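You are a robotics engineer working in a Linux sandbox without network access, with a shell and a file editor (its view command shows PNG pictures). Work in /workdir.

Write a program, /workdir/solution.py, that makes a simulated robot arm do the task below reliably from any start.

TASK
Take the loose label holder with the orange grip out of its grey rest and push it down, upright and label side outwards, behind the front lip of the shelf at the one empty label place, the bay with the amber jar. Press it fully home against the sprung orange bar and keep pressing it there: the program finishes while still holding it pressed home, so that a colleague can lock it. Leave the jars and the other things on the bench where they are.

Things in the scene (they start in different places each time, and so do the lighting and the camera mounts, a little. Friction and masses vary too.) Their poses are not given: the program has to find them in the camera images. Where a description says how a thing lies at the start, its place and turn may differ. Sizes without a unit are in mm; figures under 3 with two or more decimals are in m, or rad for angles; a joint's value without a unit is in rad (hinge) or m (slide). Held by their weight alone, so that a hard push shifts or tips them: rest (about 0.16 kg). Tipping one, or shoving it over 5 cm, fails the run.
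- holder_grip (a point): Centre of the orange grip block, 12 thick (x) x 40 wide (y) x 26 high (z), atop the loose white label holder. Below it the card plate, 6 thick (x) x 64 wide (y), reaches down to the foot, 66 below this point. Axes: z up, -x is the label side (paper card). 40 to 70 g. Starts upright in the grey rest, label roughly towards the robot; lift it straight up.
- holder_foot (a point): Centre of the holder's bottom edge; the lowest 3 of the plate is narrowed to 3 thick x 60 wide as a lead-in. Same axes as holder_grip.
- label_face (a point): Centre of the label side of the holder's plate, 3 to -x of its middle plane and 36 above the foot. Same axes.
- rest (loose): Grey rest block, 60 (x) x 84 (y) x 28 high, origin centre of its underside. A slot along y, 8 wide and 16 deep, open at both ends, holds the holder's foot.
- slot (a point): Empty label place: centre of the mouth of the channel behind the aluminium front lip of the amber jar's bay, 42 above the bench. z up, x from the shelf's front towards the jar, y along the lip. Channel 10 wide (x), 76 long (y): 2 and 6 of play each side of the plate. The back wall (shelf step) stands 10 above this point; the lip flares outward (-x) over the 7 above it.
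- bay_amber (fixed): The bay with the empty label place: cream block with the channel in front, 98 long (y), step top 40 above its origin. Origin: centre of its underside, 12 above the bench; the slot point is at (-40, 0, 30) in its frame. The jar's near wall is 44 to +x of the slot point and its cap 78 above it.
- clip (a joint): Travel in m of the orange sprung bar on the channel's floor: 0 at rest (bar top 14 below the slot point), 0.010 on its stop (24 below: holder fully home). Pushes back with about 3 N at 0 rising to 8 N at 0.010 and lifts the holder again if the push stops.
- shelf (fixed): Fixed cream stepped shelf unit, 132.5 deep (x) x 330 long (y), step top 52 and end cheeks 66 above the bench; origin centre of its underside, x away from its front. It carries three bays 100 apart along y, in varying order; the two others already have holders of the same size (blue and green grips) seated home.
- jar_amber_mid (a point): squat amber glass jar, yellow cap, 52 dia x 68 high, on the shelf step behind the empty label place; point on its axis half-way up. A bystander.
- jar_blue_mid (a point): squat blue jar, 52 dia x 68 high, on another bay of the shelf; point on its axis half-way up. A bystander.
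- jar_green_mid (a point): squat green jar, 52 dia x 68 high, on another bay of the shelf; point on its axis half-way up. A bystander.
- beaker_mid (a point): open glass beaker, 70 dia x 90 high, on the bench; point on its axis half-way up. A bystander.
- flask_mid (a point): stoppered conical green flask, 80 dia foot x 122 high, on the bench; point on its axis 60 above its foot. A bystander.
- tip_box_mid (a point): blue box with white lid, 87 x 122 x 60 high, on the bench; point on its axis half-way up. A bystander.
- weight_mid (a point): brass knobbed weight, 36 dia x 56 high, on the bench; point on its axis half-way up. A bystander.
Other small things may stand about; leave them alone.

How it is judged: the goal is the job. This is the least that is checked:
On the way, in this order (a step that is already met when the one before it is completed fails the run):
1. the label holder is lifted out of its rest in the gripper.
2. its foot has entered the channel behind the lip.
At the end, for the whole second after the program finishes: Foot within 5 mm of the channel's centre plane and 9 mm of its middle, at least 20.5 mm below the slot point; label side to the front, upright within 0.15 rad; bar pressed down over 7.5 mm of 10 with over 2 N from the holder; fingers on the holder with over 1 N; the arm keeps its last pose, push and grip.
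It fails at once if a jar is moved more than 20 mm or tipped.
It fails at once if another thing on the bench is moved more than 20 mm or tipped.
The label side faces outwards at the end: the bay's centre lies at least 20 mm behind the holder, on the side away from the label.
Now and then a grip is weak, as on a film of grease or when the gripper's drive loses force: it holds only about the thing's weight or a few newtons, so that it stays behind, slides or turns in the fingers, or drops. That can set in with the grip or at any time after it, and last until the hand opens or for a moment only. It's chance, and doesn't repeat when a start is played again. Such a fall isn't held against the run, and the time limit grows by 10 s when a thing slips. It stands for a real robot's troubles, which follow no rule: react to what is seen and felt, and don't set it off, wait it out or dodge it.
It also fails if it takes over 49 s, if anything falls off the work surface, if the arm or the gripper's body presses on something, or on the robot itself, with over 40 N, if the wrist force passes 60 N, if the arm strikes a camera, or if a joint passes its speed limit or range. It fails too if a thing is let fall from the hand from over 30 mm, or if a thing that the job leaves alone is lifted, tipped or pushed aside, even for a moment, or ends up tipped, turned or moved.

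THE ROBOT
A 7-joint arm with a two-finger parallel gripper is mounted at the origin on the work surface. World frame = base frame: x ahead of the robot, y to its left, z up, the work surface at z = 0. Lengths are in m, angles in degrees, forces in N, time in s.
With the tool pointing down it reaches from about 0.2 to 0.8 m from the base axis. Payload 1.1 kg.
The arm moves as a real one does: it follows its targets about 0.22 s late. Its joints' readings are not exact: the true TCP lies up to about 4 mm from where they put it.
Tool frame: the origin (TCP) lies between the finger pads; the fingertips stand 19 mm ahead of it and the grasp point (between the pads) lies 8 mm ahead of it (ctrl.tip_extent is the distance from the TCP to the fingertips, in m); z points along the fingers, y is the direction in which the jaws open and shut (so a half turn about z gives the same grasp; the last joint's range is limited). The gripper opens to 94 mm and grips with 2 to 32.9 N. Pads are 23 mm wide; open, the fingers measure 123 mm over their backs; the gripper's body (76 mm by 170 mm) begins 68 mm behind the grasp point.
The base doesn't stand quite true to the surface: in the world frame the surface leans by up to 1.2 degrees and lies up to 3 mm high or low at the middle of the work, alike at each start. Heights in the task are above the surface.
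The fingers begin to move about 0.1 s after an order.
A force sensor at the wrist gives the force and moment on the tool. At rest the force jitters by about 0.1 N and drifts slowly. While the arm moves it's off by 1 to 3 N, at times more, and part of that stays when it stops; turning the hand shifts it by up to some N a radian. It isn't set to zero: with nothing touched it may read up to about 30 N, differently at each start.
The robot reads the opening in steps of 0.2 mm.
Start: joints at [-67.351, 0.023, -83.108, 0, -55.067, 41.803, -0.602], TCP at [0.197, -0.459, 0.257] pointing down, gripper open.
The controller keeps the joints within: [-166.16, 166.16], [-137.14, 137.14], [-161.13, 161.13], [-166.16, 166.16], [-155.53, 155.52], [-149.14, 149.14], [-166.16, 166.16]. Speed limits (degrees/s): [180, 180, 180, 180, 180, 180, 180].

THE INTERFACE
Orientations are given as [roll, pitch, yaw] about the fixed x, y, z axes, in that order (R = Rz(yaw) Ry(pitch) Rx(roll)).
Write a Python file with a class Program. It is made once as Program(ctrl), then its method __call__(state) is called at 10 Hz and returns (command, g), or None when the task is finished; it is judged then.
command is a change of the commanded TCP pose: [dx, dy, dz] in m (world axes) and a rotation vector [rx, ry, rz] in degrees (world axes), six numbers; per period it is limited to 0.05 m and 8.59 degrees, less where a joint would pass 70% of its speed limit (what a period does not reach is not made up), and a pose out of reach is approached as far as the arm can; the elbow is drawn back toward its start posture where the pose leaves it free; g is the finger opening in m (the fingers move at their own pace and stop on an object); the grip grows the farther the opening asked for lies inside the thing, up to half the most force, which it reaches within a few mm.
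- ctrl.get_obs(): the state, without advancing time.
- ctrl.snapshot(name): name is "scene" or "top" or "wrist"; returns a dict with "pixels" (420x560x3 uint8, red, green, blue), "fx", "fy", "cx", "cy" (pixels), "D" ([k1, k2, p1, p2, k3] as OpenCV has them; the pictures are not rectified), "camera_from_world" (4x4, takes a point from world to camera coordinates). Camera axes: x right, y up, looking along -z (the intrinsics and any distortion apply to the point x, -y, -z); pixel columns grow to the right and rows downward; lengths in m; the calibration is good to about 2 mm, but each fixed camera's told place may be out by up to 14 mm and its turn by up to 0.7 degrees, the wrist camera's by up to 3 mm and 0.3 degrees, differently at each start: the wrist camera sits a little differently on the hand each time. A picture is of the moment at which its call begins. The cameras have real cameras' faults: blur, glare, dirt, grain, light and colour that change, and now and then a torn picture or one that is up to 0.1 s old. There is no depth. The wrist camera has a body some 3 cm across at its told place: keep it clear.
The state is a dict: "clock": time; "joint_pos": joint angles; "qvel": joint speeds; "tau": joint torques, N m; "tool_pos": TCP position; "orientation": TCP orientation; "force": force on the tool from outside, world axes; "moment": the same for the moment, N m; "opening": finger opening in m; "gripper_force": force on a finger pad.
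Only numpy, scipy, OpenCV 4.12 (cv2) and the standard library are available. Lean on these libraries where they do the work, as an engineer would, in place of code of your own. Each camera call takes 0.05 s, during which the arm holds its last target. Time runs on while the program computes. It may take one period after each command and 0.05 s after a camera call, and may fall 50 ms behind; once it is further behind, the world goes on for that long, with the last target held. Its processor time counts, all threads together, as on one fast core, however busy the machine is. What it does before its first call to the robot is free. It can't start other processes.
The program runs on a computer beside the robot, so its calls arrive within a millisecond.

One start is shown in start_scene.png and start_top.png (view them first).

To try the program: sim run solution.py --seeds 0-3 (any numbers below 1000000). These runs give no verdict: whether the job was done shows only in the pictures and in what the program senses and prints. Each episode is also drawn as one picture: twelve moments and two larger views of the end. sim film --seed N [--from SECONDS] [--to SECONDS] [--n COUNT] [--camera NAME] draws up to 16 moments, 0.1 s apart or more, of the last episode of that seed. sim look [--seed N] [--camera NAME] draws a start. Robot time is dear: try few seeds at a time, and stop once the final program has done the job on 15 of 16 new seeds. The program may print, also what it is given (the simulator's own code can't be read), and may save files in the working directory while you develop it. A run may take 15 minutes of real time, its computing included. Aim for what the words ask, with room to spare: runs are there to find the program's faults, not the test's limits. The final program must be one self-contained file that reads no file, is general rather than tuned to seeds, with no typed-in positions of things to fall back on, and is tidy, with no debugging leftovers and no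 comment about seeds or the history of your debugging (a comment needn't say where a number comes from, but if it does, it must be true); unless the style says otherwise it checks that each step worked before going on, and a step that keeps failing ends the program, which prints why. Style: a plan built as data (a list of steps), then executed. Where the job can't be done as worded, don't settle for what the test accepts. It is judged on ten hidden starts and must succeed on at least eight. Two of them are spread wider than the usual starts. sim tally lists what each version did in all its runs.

```bash
cd /workdir; ls -la; sim --help; sim run --help; sim look --help; sim film --help; nproc
```

View /workdir/start_scene.png

View /workdir/start_top.png

```text
total 780
drwxr-xr-x  3 agent agent   4096 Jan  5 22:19 .
drwxr-xr-x 23 root  root    4096 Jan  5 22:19 ..
drwxr-xr-x  2 agent agent   4096 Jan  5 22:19 pics
-rw-r--r--  1 agent agent 490630 Jan  1  1970 start_scene.png
-rw-r--r--  1 agent agent 294018 Jan  1  1970 start_top.png
usage: sim [-h] {run,look,film,tally} ...

positional arguments:
  {run,look,film,tally}

options:
  -h, --help            show this help message and exit
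usage: sim run [-h] [--seeds SEEDS] [--film] program

positional arguments:
  program

options:
  -h, --help     show this help message and exit
  --seeds SEEDS
  --film
usage: sim look [-h] [--seed SEED] [--camera CAMERA]

options:
  -h, --help       show this help message and exit
  --seed SEED
  --camera CAMERA
usage: sim film [-h] [--seed SEED] [--from START] [--to STOP] [--n N]
                [--camera CAMERA]

options:
  -h, --help       show this help message and exit
  --seed SEED
  --from START
  --to STOP
  --n N
  --camera CAMERA
4
```

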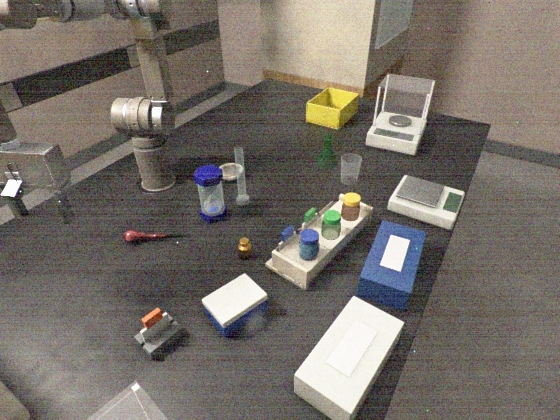

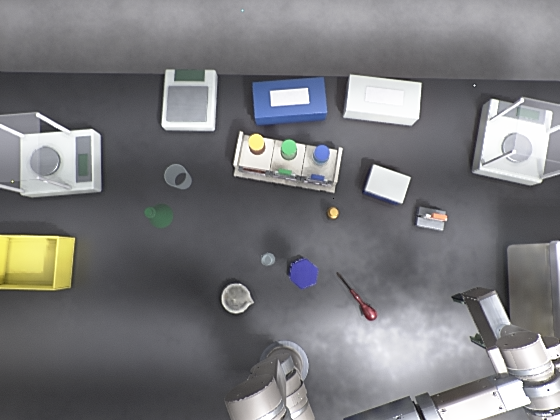

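```bash
cd /workdir; for s in 0 1 2 3 4 5 6 7; do sim look --seed $s --camera top; done; sim look --seed 0 --camera wrist; ls pics
cat > p0.py <<'E'
import numpy as np, pickle
class Program:
    def __init__(s,c):
        s.c=c
    def __call__(s,st):
        np.set_printoptions(precision=4,suppress=True)
        print(st, s.c.tip_extent, [a for a in dir(s.c) if a[0]!='_'])
        for n in ['scene','top','wrist']:
            d=s.c.snapshot(n); print(n,{k:v for k,v in d.items() if k!='pixels'})
        return None
E
sim run p0.py --seeds 0
```

```text
picture: /workdir/pics/look_1.png
picture: /workdir/pics/look_2.png
picture: /workdir/pics/look_3.png
picture: /workdir/pics/look_4.png
picture: /workdir/pics/look_5.png
picture: /workdir/pics/look_6.png
picture: /workdir/pics/look_7.png
picture: /workdir/pics/look_8.png
picture: /workdir/pics/look_9.png
look_1.png
look_2.png
look_3.png
look_4.png
look_5.png
look_6.png
look_7.png
look_8.png
look_9.png
seed 0: ran (1.45 s)
  peaks (forces smoothed over 0.04 s; joint_speed as a share of its limit): {'wrist_N': 0.01, 'joint_speed': 0.0}
  printed:
    {'clock': 0.0, 'joint_pos': array([-67.3521,   0.0563, -83.1658,   0.0046, -55.0797,  41.8026,
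            -0.6013]), 'qvel': array([-0.1325, -0.0481, -0.1052, -0.003 ,  0.0455,  0.1756,  0.0245]), 'tau': array([  0.2682, -15.8397,  20.5748,  -0.3864,   1.3476,   0.0007,
             0.0228]), 'tool_pos': array([ 0.1972, -0.459 ,  0.2567]), 'orientation': array([179.9943,  -0.1044, 113.2497]), 'force': array([ 2.4178,  4.6563, -7.7999]), 'moment': array([ 0.1666, -0.1585, -0.0442]), 'gripper_force': 0.0, 'opening': 0.094068} 0.019 ['PlanningError', 'get_obs', 'snapshot', 'tip_extent']
    scene {'fx': 378.23625, 'fy': 377.85125, 'cx': 281.32, 'cy': 210.3925, 'D': array([-0.0533,  0.0613,  0.0001,  0.0002, -0.0203]), 'camera_from_world': array([[ 0.8568,  0.5154, -0.0177, -0.4208],
           [-0.3132,  0.5472,  0.7762,  0.0857],
           [ 0.4097, -0.6594,  0.6303, -1.3476],
           [ 0.    ,  0.    ,  0.    ,  1.    ]])}
    top {'fx': 379.93375, 'fy': 379.435, 'cx': 279.43, 'cy': 208.17, 'D': array([-0.0513,  0.063 , -0.0003,  0.0013, -0.0217]), 'camera_from_world': array([[-0.0129, -0.9999,  0.0091, -0.0005],
           [ 0.9926, -0.0117,  0.1207, -0.5105],
           [-0.1206,  0.0106,  0.9926, -1.1589],
           [ 0.    ,  0.    ,  0.    ,  1.    ]])}
    wrist {'fx': 341.91499999999996, 'fy': 341.46000000000004, 'cx': 277.7675, 'cy': 210.31375, 'D': array([-0.0522,  0.0589,  0.0002,  0.0008, -0.0194]), 'camera_from_world': array([[-0.9187, -0.3951, -0.0015, -0.0027],
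           [ 0.3764, -0.8741, -0.307 , -0.4371],
           [ 0.12  , -0.2826,  0.9517, -0.551 ],
           [ 0.    ,  0.    ,  0.    ,  1.    ]])}
1 run
```

```bash
cd /workdir; python3 -c "
import cv2,numpy as np
I=[cv2.imread(f'pics/look_{i}.png') for i in range(1,10)]
print(I[0].shape)
cv2.imwrite('m.png',np.vstack([np.hstack(I[i:i+3]) for i in (0,3,6)]))"
```

View /workdir/m.png

```text
(420, 560, 3)
```

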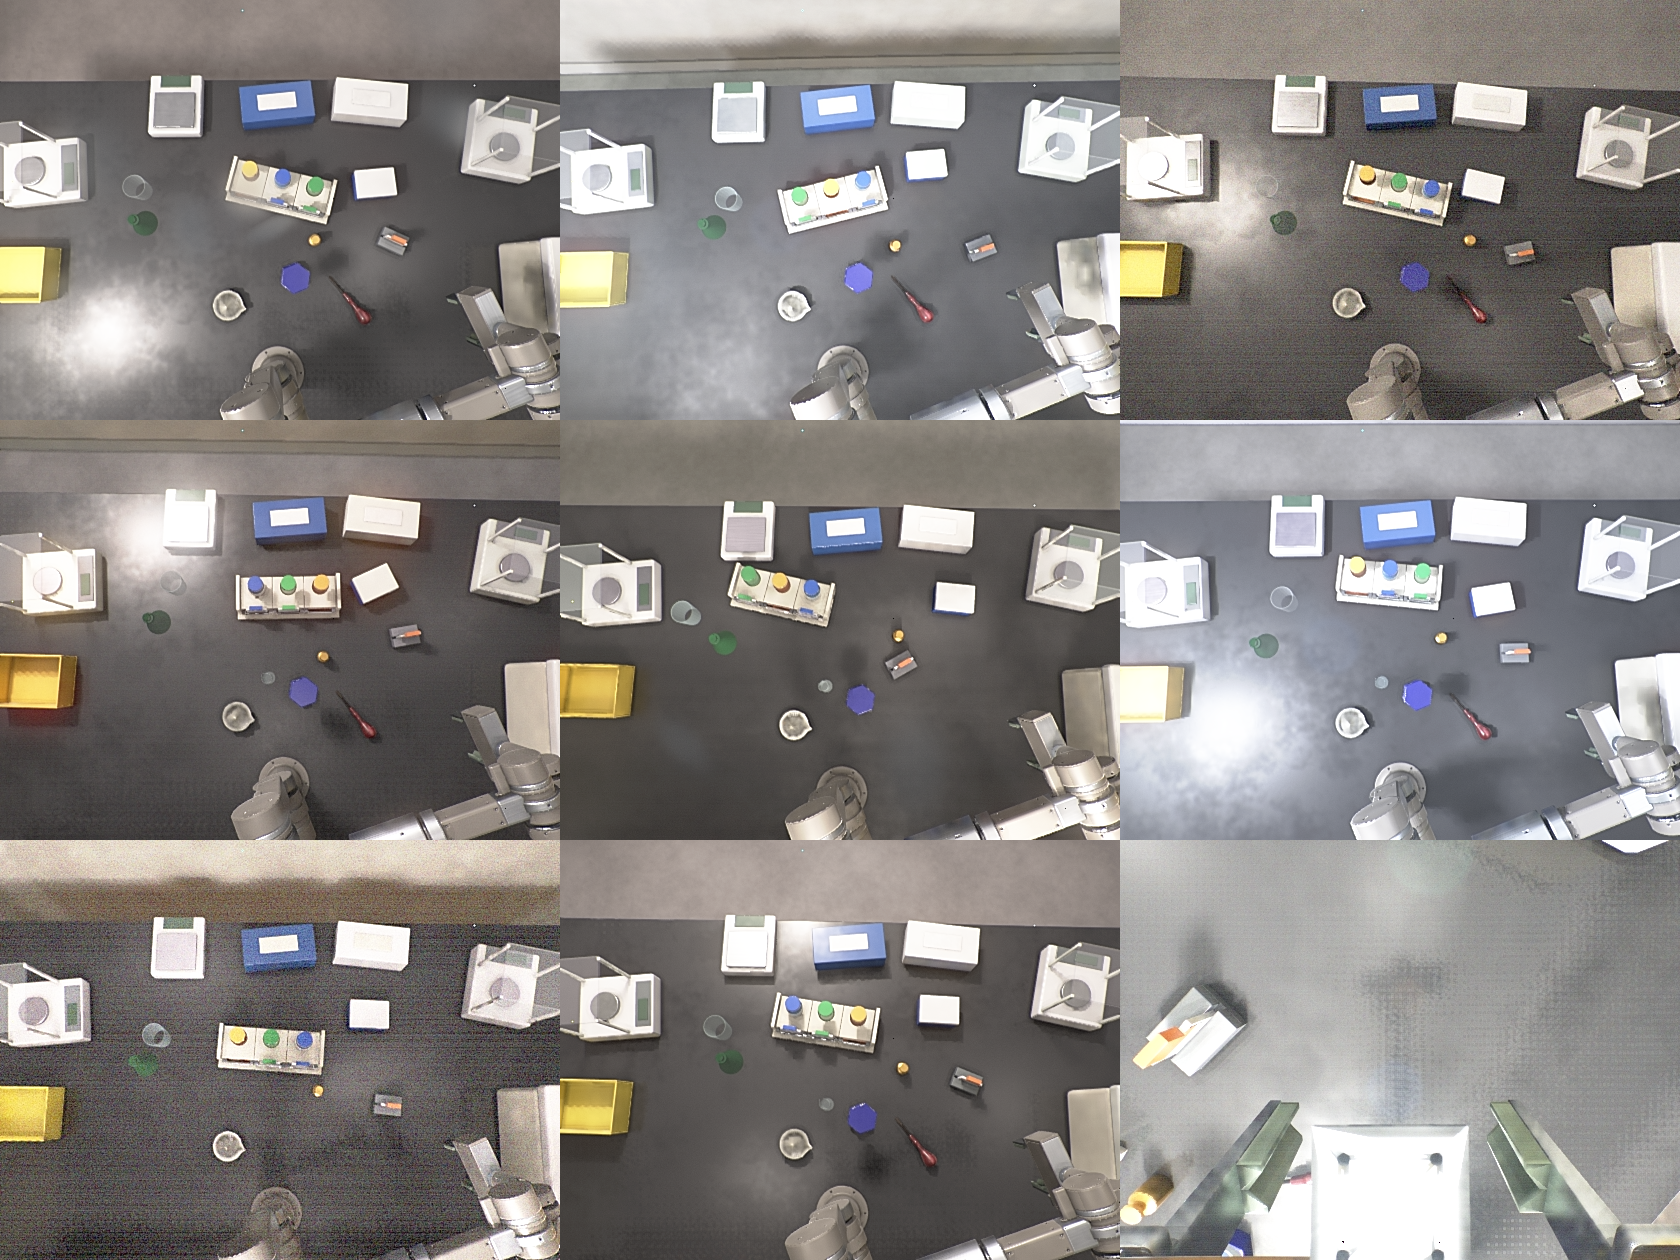

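```bash
cd /workdir; python3 -c "
import cv2,numpy as np
I=[cv2.resize(cv2.imread(f'pics/look_{i}.png')[130:290,160:440],None,fx=3,fy=3,interpolation=cv2.INTER_CUBIC) for i in range(1,9)]
cv2.imwrite('m.png',np.vstack([np.hstack(I[i:i+2]) for i in (0,2,4,6)]))
for i in range(1,9):
  im=cv2.GaussianBlur(cv2.imread(f'pics/look_{i}.png'),(0,0),0.8);h=cv2.cvtColor(im,cv2.COLOR_BGR2HSV)
  print(i)
  for nm,lo,hi in [('or',4,17),('ye',18,35),('gr',50,85),('bl',100,120)]:
    m=cv2.inRange(h,(lo,80,110),(hi,255,255));n,l,s,c=cv2.connectedComponentsWithStats(m)
    print('  ',nm,[(tuple(c[k].round().astype(int).tolist()),int(s[k,4]),np.median(h[l==k],0).astype(int).tolist()) for k in range(1,n) if 20<s[k,4]<500 and c[k,1]>100 and 120<c[k,0]<480])
"
```

View /workdir/m.png

```text
1
   or [((399, 239), 93, [11, 115, 216])]
   ye [((250, 168), 197, [24, 105, 241]), ((315, 240), 94, [20, 117, 225])]
   gr [((315, 184), 145, [63, 101, 182])]
   bl [((282, 176), 189, [113, 126, 210]), ((354, 189), 36, [116, 101, 130]), ((278, 201), 31, [115, 96, 195])]
2
   or [((426, 247), 61, [11, 102, 236])]
   ye [((335, 244), 64, [24, 91, 247])]
   gr [((238, 194), 109, [66, 88, 244])]
   bl [((356, 175), 99, [115, 89, 159]), ((303, 178), 170, [108, 107, 252]), ((309, 202), 28, [109, 93, 244])]
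3
   or [((245, 200), 69, [12, 118, 162]), ((352, 238), 44, [17, 129, 207]), ((405, 252), 100, [11, 128, 196])]
   ye [((247, 173), 200, [22, 129, 248]), ((348, 241), 54, [19, 129, 204])]
   gr [((279, 180), 140, [62, 98, 182]), ((273, 204), 23, [60, 88, 180])]
   bl [((311, 188), 179, [113, 131, 197]), ((306, 212), 43, [114, 117, 182]), ((303, 275), 44, [120, 119, 153])]
4
   or [((318, 169), 75, [11, 119, 142]), ((412, 214), 89, [9, 115, 201])]
   ye [((321, 162), 178, [20, 135, 245]), ((323, 236), 67, [18, 128, 206])]
   gr [((288, 163), 144, [59, 94, 203])]
   bl [((255, 163), 145, [116, 107, 204]), ((255, 188), 26, [117, 94, 177])]
5
   or [((224, 168), 78, [12, 116, 144]), ((344, 242), 77, [10, 107, 224])]
   ye [((219, 160), 199, [22, 128, 244]), ((339, 215), 85, [20, 121, 212])]
   gr [((188, 153), 127, [61, 93, 187]), ((153, 218), 31, [62, 82, 130]), ((165, 226), 161, [62, 84, 119])]
   bl [((251, 167), 189, [112, 128, 205]), ((246, 190), 32, [113, 103, 177]), ((389, 192), 49, [115, 93, 128])]
6
   or [((402, 231), 36, [11, 91, 249])]
   ye [((322, 217), 61, [24, 92, 243])]
   gr [((303, 150), 138, [71, 98, 243]), ((300, 176), 31, [71, 92, 231])]
   bl [((270, 148), 208, [110, 114, 249]), ((268, 173), 49, [111, 103, 238]), ((352, 185), 77, [115, 107, 177])]
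7
   or [((242, 201), 29, [13, 112, 141]), ((394, 265), 71, [12, 100, 233])]
   ye [((237, 195), 210, [25, 119, 251]), ((319, 250), 76, [20, 114, 228])]
   gr [((270, 196), 149, [62, 101, 178]), ((269, 221), 25, [58, 87, 172])]
   bl [((304, 199), 168, [114, 128, 190]), ((302, 223), 26, [115, 98, 168])]
8
   or [((297, 182), 45, [12, 109, 125]), ((414, 240), 96, [11, 123, 209])]
   ye [((298, 173), 208, [24, 115, 249]), ((343, 228), 96, [19, 124, 199])]
   gr [((265, 168), 125, [62, 94, 218])]
   bl [((313, 104), 486, [112, 86, 208]), ((232, 164), 165, [113, 111, 230]), ((229, 188), 35, [115, 103, 201])]
```

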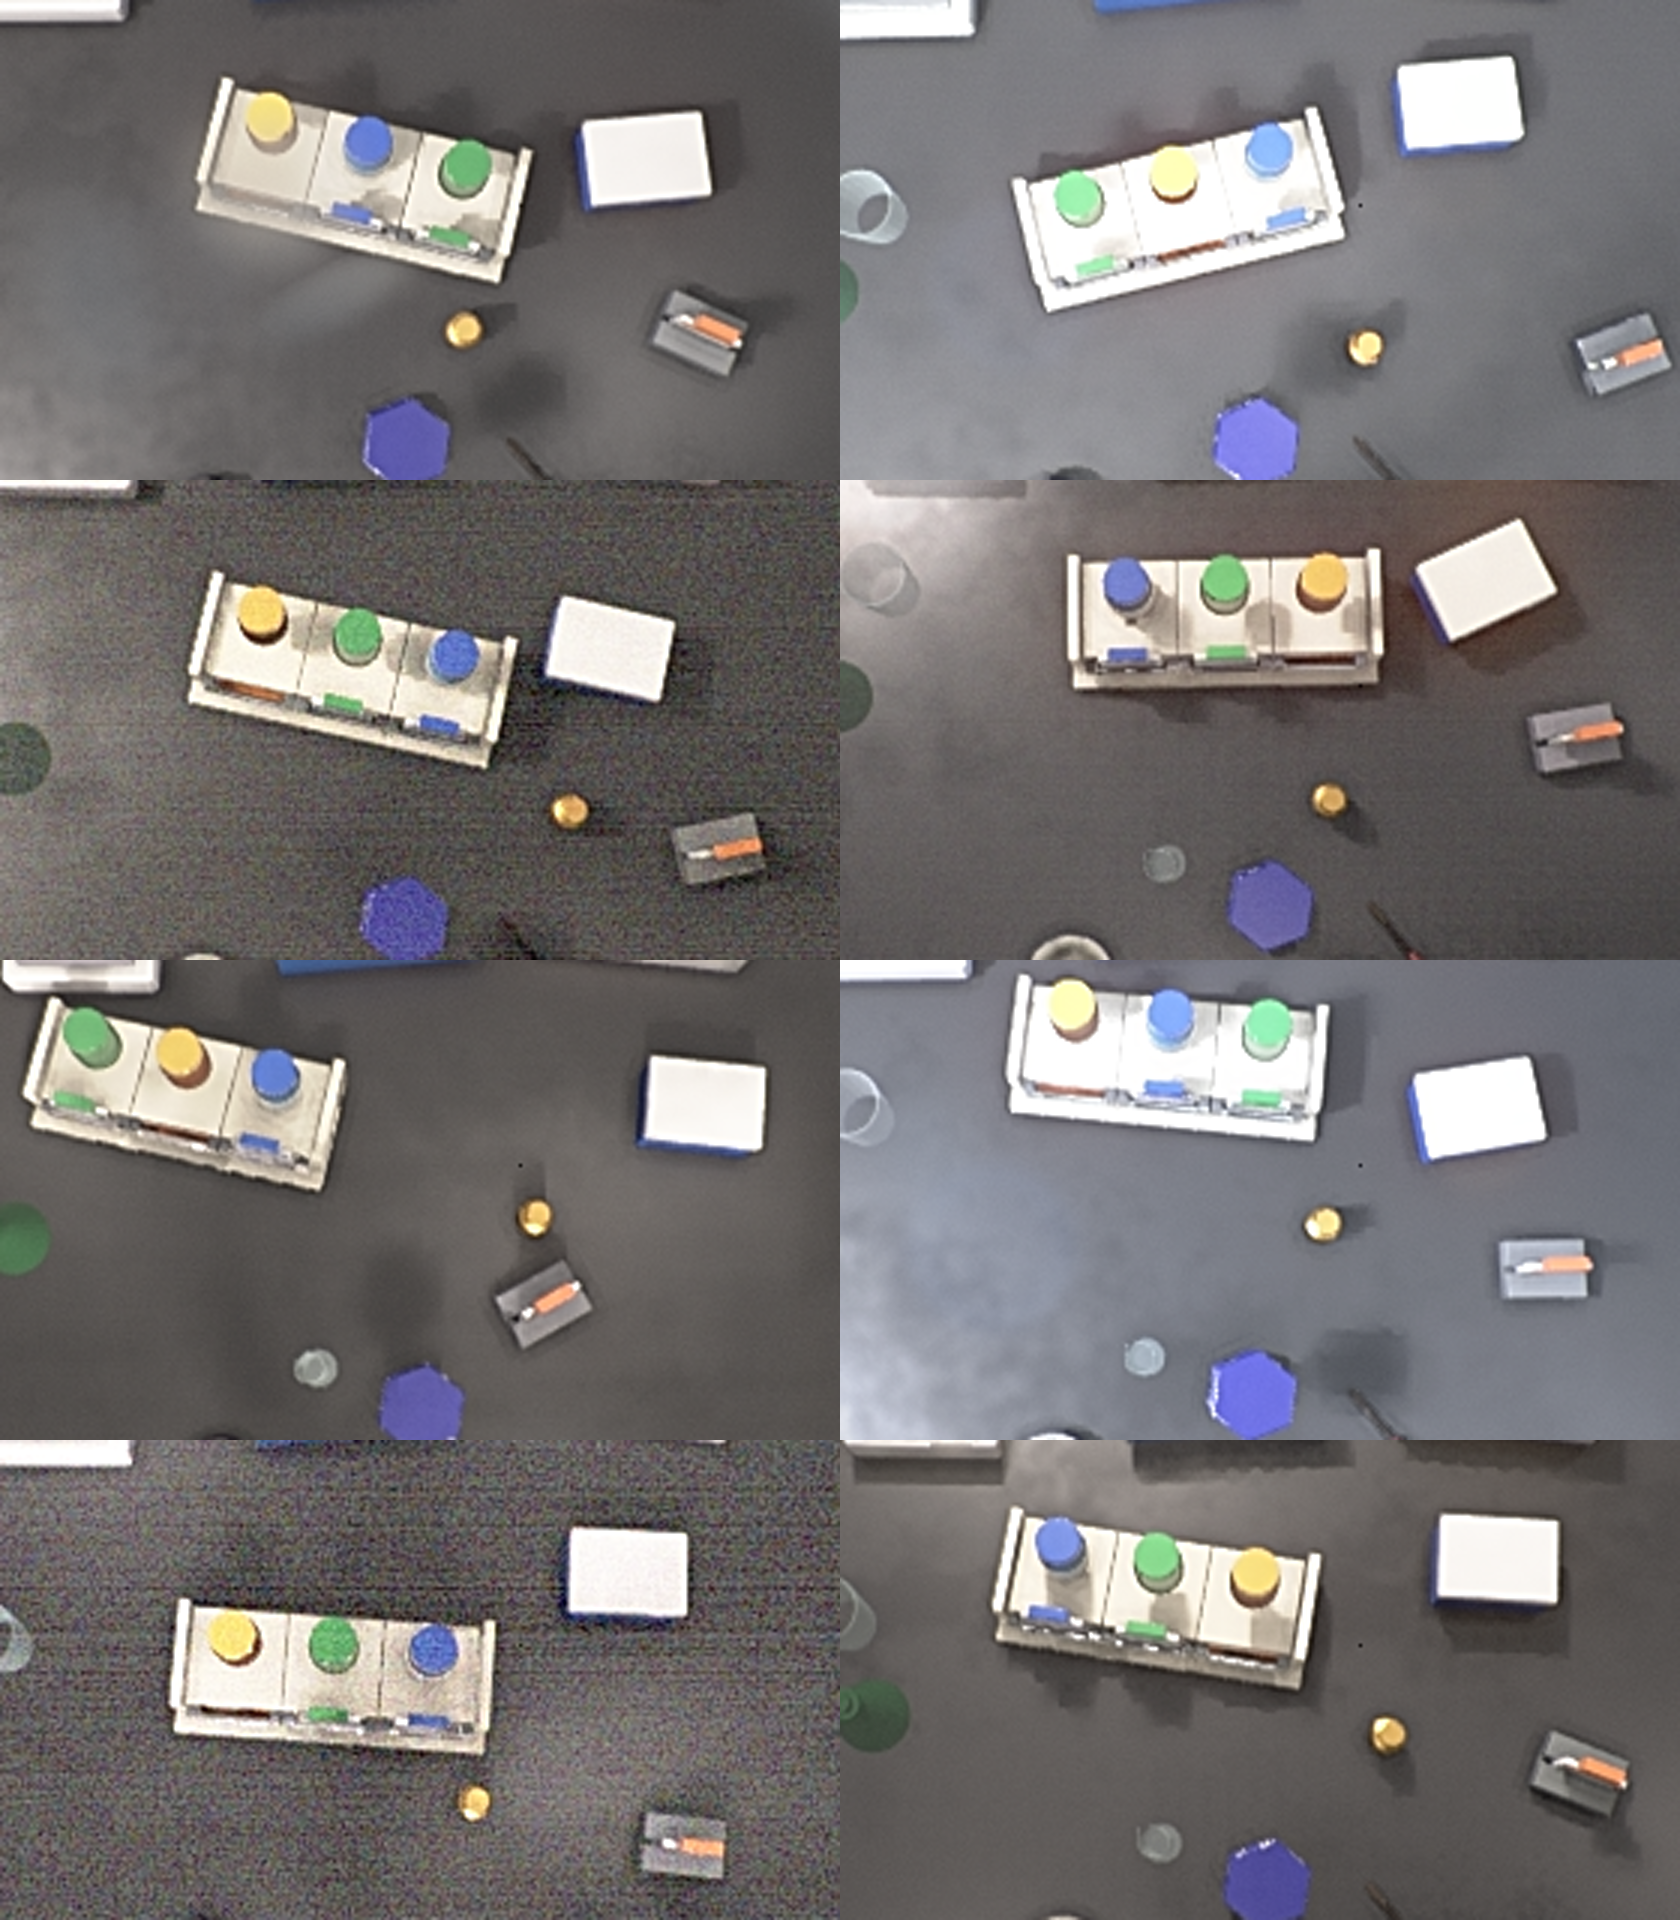

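```bash
cd /workdir; mkdir -p d; cat > p1.py <<'E'
import numpy as np, pickle, cv2, itertools
from scipy.spatial.transform import Rotation as Rot
class View:
    def __init__(s,shots):
        d=shots[-1]
        s.rgb=np.median([x['pixels'] for x in shots],0).astype(np.uint8)
        s.K=np.array([[d['fx'],0,d['cx']],[0,d['fy'],d['cy']],[0,0,1]]);s.D=np.array(d['D'])
        T=np.diag([1,-1,-1,1])@d['camera_from_world'];s.R=T[:3,:3];s.t=T[:3,3];s.eye=-s.R.T@s.t
    def plane(s,px,z):
        n=cv2.undistortPoints(np.array(px,float).reshape(-1,1,2),s.K,s.D)[:,0]
        r=np.c_[n,np.ones(len(n))]@s.R
        return s.eye+r*((z-s.eye[2])/r[:,2:])
    def blobs(s,lo,hi,z):
        h=cv2.cvtColor(cv2.GaussianBlur(s.rgb,(0,0),.8),cv2.COLOR_RGB2HSV)
        m=cv2.inRange(h,(lo,55,140),(hi,255,255));out=[]
        for c in cv2.findContours(m,0,1)[0]:
            if cv2.contourArea(c)<15: continue
            (x,y),(a,b),an=cv2.minAreaRect(s.plane(c,z)[:,:2].astype(np.float32))
            if a<b:a,b,an=b,a,an+90
            out.append((np.array([x,y]),a,b,an%180-90))
        return out
def down(yaw,p=0): return Rot.from_euler('xyz',[180,p,yaw],degrees=True)
class Program:
    def __init__(s,c): s.c=c;s.g=.094;s.gen=s.run();s.log=[];s.shots={}
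    def __call__(s,st):
        s.st=st;r=next(s.gen,None);s.log.append((st,s.p.copy()))
        if r is None: pickle.dump((s.log,s.shots),open(f'd/sv_{s.tag}.pk','wb'))
        return r
    def go(s,p,R,v=.35):
        p0,R0=s.p,s.R;w=(R*R0.inv()).as_rotvec()
        n=int(max(4,15*np.linalg.norm(p-p0)/v,15*np.linalg.norm(w)/1.2))
        for i in range(1,n+6):
            u=min(1,i/n);u=u*u*(3-2*u);q=p0+(p-p0)*u;Q=Rot.from_rotvec(w*u)*R0
            c=np.r_[q-s.p,(Q*s.R.inv()).as_rotvec(degrees=True)];s.p,s.R=q,Q
            yield c,s.g
        print(round(s.st['clock'],1),np.round((s.st['tool_pos']-s.p)*1e3,1),s.st['orientation'].round(1),s.st['joint_pos'].round(),s.st['force'].round(1))
    def look(s,n,cam='wrist'):
        sh=[s.c.snapshot(cam) for _ in range(3)];s.shots[n]=(sh,s.c.get_obs());return View(sh)
    def run(s):
        s.p=s.st['tool_pos'].copy();s.R=Rot.from_euler('xyz',s.st['orientation'],degrees=True)
        s.tag='%d'%abs(s.st['force'][0]*1e4);print(s.tag)
        v=s.look('top','top');s.look('scene','scene')
        caps=[[b[0] for b in v.blobs(lo,hi,.12) if .03<b[2] and b[1]<.07] for lo,hi in[(18,35),(50,85),(100,120)]]
        def cost(t):
            d=sorted(np.linalg.norm(a-b) for a,b in itertools.combinations(t,2));return np.abs(np.array(d)-[.1,.1,.2]).sum()
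        t=min(itertools.product(*caps),key=cost);y=np.linalg.svd(t-np.mean(t,0))[2][0];y*=np.sign(y[1]);x=np.array([y[1],-y[0]])
        slot=t[0]-.07*x;syaw=np.degrees(np.arctan2(x[1],x[0]))
        b=min([b for b in v.blobs(3,16,.085) if np.linalg.norm(b[0]-slot)>.1],key=lambda b:abs(b[1]-.042)+abs(b[2]-.012));print(slot,syaw,b)
        hy=np.array([-np.sin(np.radians(b[3])),np.cos(np.radians(b[3]))])
        for n,o,z in[('h0',.05,.17),('h1',.0,.135),('h2',.06,.135)]:
            yield from s.go(np.r_[b[0]+o*hy,z],down(90+b[3]));s.look(n)
        yield from s.go(np.r_[s.p[:2],.22],s.R)
        s.g=.012
        for n,o,z in[('s0',.06,.21),('s1',.06,.15),('s2',0,.15)]:
            yield from s.go(np.r_[slot+o*y,z],down(90+syaw));s.look(n)
        s.look('scene2','scene')
E
sim run p1.py --seeds 4-6; ls d pics
```

```text
seed 4: ran (11.65 s)
  peaks (forces smoothed over 0.04 s; joint_speed as a share of its limit): {'wrist_N': 1.29, 'joint_speed': 0.39}
  printed:
    54648
    [0.56695951 0.21302568] -12.652610642848078 (array([ 0.39092034, -0.17948367]), 0.045140672475099564, 0.01934429071843624, 30.940448760986328)
    2.4 [ 0.  -0.3  1.5] [1.799e+02 1.000e-01 1.209e+02] [ -21.  -17. -108.    0.  -59.   30.   38.] [-5.2 -0.8 -1.8]
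    3.5 [-0.3  0.5  0.9] [-1.80e+02  1.00e-01  1.21e+02] [ -25.   -8. -105.   -0.  -54.   29.   34.] [-4.6 -0.8 -1.6]
    4.5 [ 0.9 -1.3  0.9] [1.800e+02 1.000e-01 1.209e+02] [ -20.  -16. -112.   -0.  -58.   27.   39.] [-5.1 -0.7 -1.8]
    5.5 [-0.3 -0.2 -0.8] [-179.9    0.   120.9] [ -20.  -19. -103.   -0.  -62.   34.   39.] [-5.2 -0.7 -1.8]
    8.0 [-0.4 -0.8  1.6] [-1.80e+02  1.00e-01  7.74e+01] [ 25.  23. -64.  -0. -45.  48. 127.] [-6.   1.6 -1.7]
    9.0 [ 0.5 -0.5  1.9] [1.799e+02 1.000e-01 7.730e+01] [ 25.  25. -69.  -0. -44.  43. 127.] [-5.9  1.1 -1.6]
    10.1 [ 0.4 -0.   0.4] [1.80e+02 1.00e-01 7.74e+01] [ 20.  19. -75.  -0. -45.  40. 123.] [-6.4  1.3 -1.7]
seed 5: ran (11.55 s)
  peaks (forces smoothed over 0.04 s; joint_speed as a share of its limit): {'wrist_N': 1.29, 'joint_speed': 0.39}
  printed:
    10693
    [0.60851503 0.1294915 ] -6.618310863089566 (array([ 0.41346937, -0.37051392]), 0.04318583011627197, 0.015117811970412731, -1.2299880981445312)
    1.9 [-0.5 -0.4  1.6] [179.9   0.   88.8] [-38.   6. -88.   0. -51.  36.  53.] [ 2.1 -5.5 -1. ]
    3.0 [ 0.2 -0.1  1.5] [1.80e+02 1.00e-01 8.88e+01] [-42.  12. -86.  -0. -47.  35.  49.] [ 2.2 -5.3 -1. ]
    4.0 [ 0.4 -0.9  0.7] [1.80e+02 1.00e-01 8.88e+01] [-37.   6. -92.  -0. -49.  33.  54.] [ 2.2 -5.4 -1.2]
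    5.0 [-0.2 -0.1 -0.9] [-179.9    0.    88.8] [-37.   3. -84.  -0. -53.  39.  54.] [ 1.9 -5.2 -1.4]
    7.8 [-0.1 -1.1  1.1] [1.80e+02 1.00e-01 8.34e+01] [ 17.  24. -63.  -0. -45.  48. 113.] [ 2.2 -5.6 -1.3]
    8.9 [ 0.5 -0.6  1.9] [1.799e+02 1.000e-01 8.340e+01] [ 17.  26. -68.  -0. -43.  43. 113.] [ 2.3 -5.5 -0.9]
    9.9 [ 0.4 -0.2  0.6] [1.80e+02 1.00e-01 8.34e+01] [ 12.  22. -72.  -0. -45.  41. 108.] [ 2.3 -5.3 -1.1]
seed 6: ran (11.15 s)
  peaks (forces smoothed over 0.04 s; joint_speed as a share of its limit): {'wrist_N': 1.29, 'joint_speed': 0.4}
  printed:
    24344
    [0.46566441 0.11862059] -2.4338683728645454 (array([ 0.3357217 , -0.35417333]), 0.04551367461681366, 0.017846597358584404, 0.6832143068313599)
    1.7 [ 0.1 -1.2  1.7] [179.9   0.   90.7] [-43.  -6. -99.   0. -55.  32.  46.] [-1.5  5.4  0.5]
    2.8 [0.2 0.4 1.3] [1.80e+02 1.00e-01 9.07e+01] [-47.   1. -97.  -0. -51.  31.  42.] [-1.4  5.5  0.7]
    3.8 [ 0.  -1.6  0.8] [-180.     0.2   90.7] [ -42.   -5. -103.   -0.  -53.   29.   47.] [-1.5  5.5  0.7]
    4.8 [-0.5 -0.5 -0.8] [-1.799e+02  1.000e-01  9.070e+01] [-42.  -8. -95.  -0. -57.  36.  47.] [-1.5  5.6  0.6]
    7.5 [-0.3 -0.7  1. ] [-1.80e+02  1.00e-01  8.76e+01] [ 20.   1. -88.  -0. -53.  38. 113.] [-1.4  5.3  0.9]
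    8.5 [ 0.4 -0.2  1.8] [1.80e+02 1.00e-01 8.76e+01] [ 20.   3. -93.  -0. -51.  33. 113.] [-1.4  5.5  0.8]
    9.6 [0.3 0.2 0.6] [-1.80e+02  1.00e-01  8.76e+01] [ 14.  -0. -96.  -0. -52.  32. 106.] [-1.4  5.5  0.7]
seed 4 drawn, picture: /workdir/pics/film_4_4.png
seed 5 drawn, picture: /workdir/pics/film_4_5.png
seed 6 drawn, picture: /workdir/pics/film_4_6.png
3 run
d:
sv_10693.pk
sv_24344.pk
sv_54648.pk

pics:
film_4_4.png
film_4_5.png
film_4_6.png
look_1.png
look_2.png
look_3.png
look_4.png
look_5.png
look_6.png
look_7.png
look_8.png
look_9.png
```

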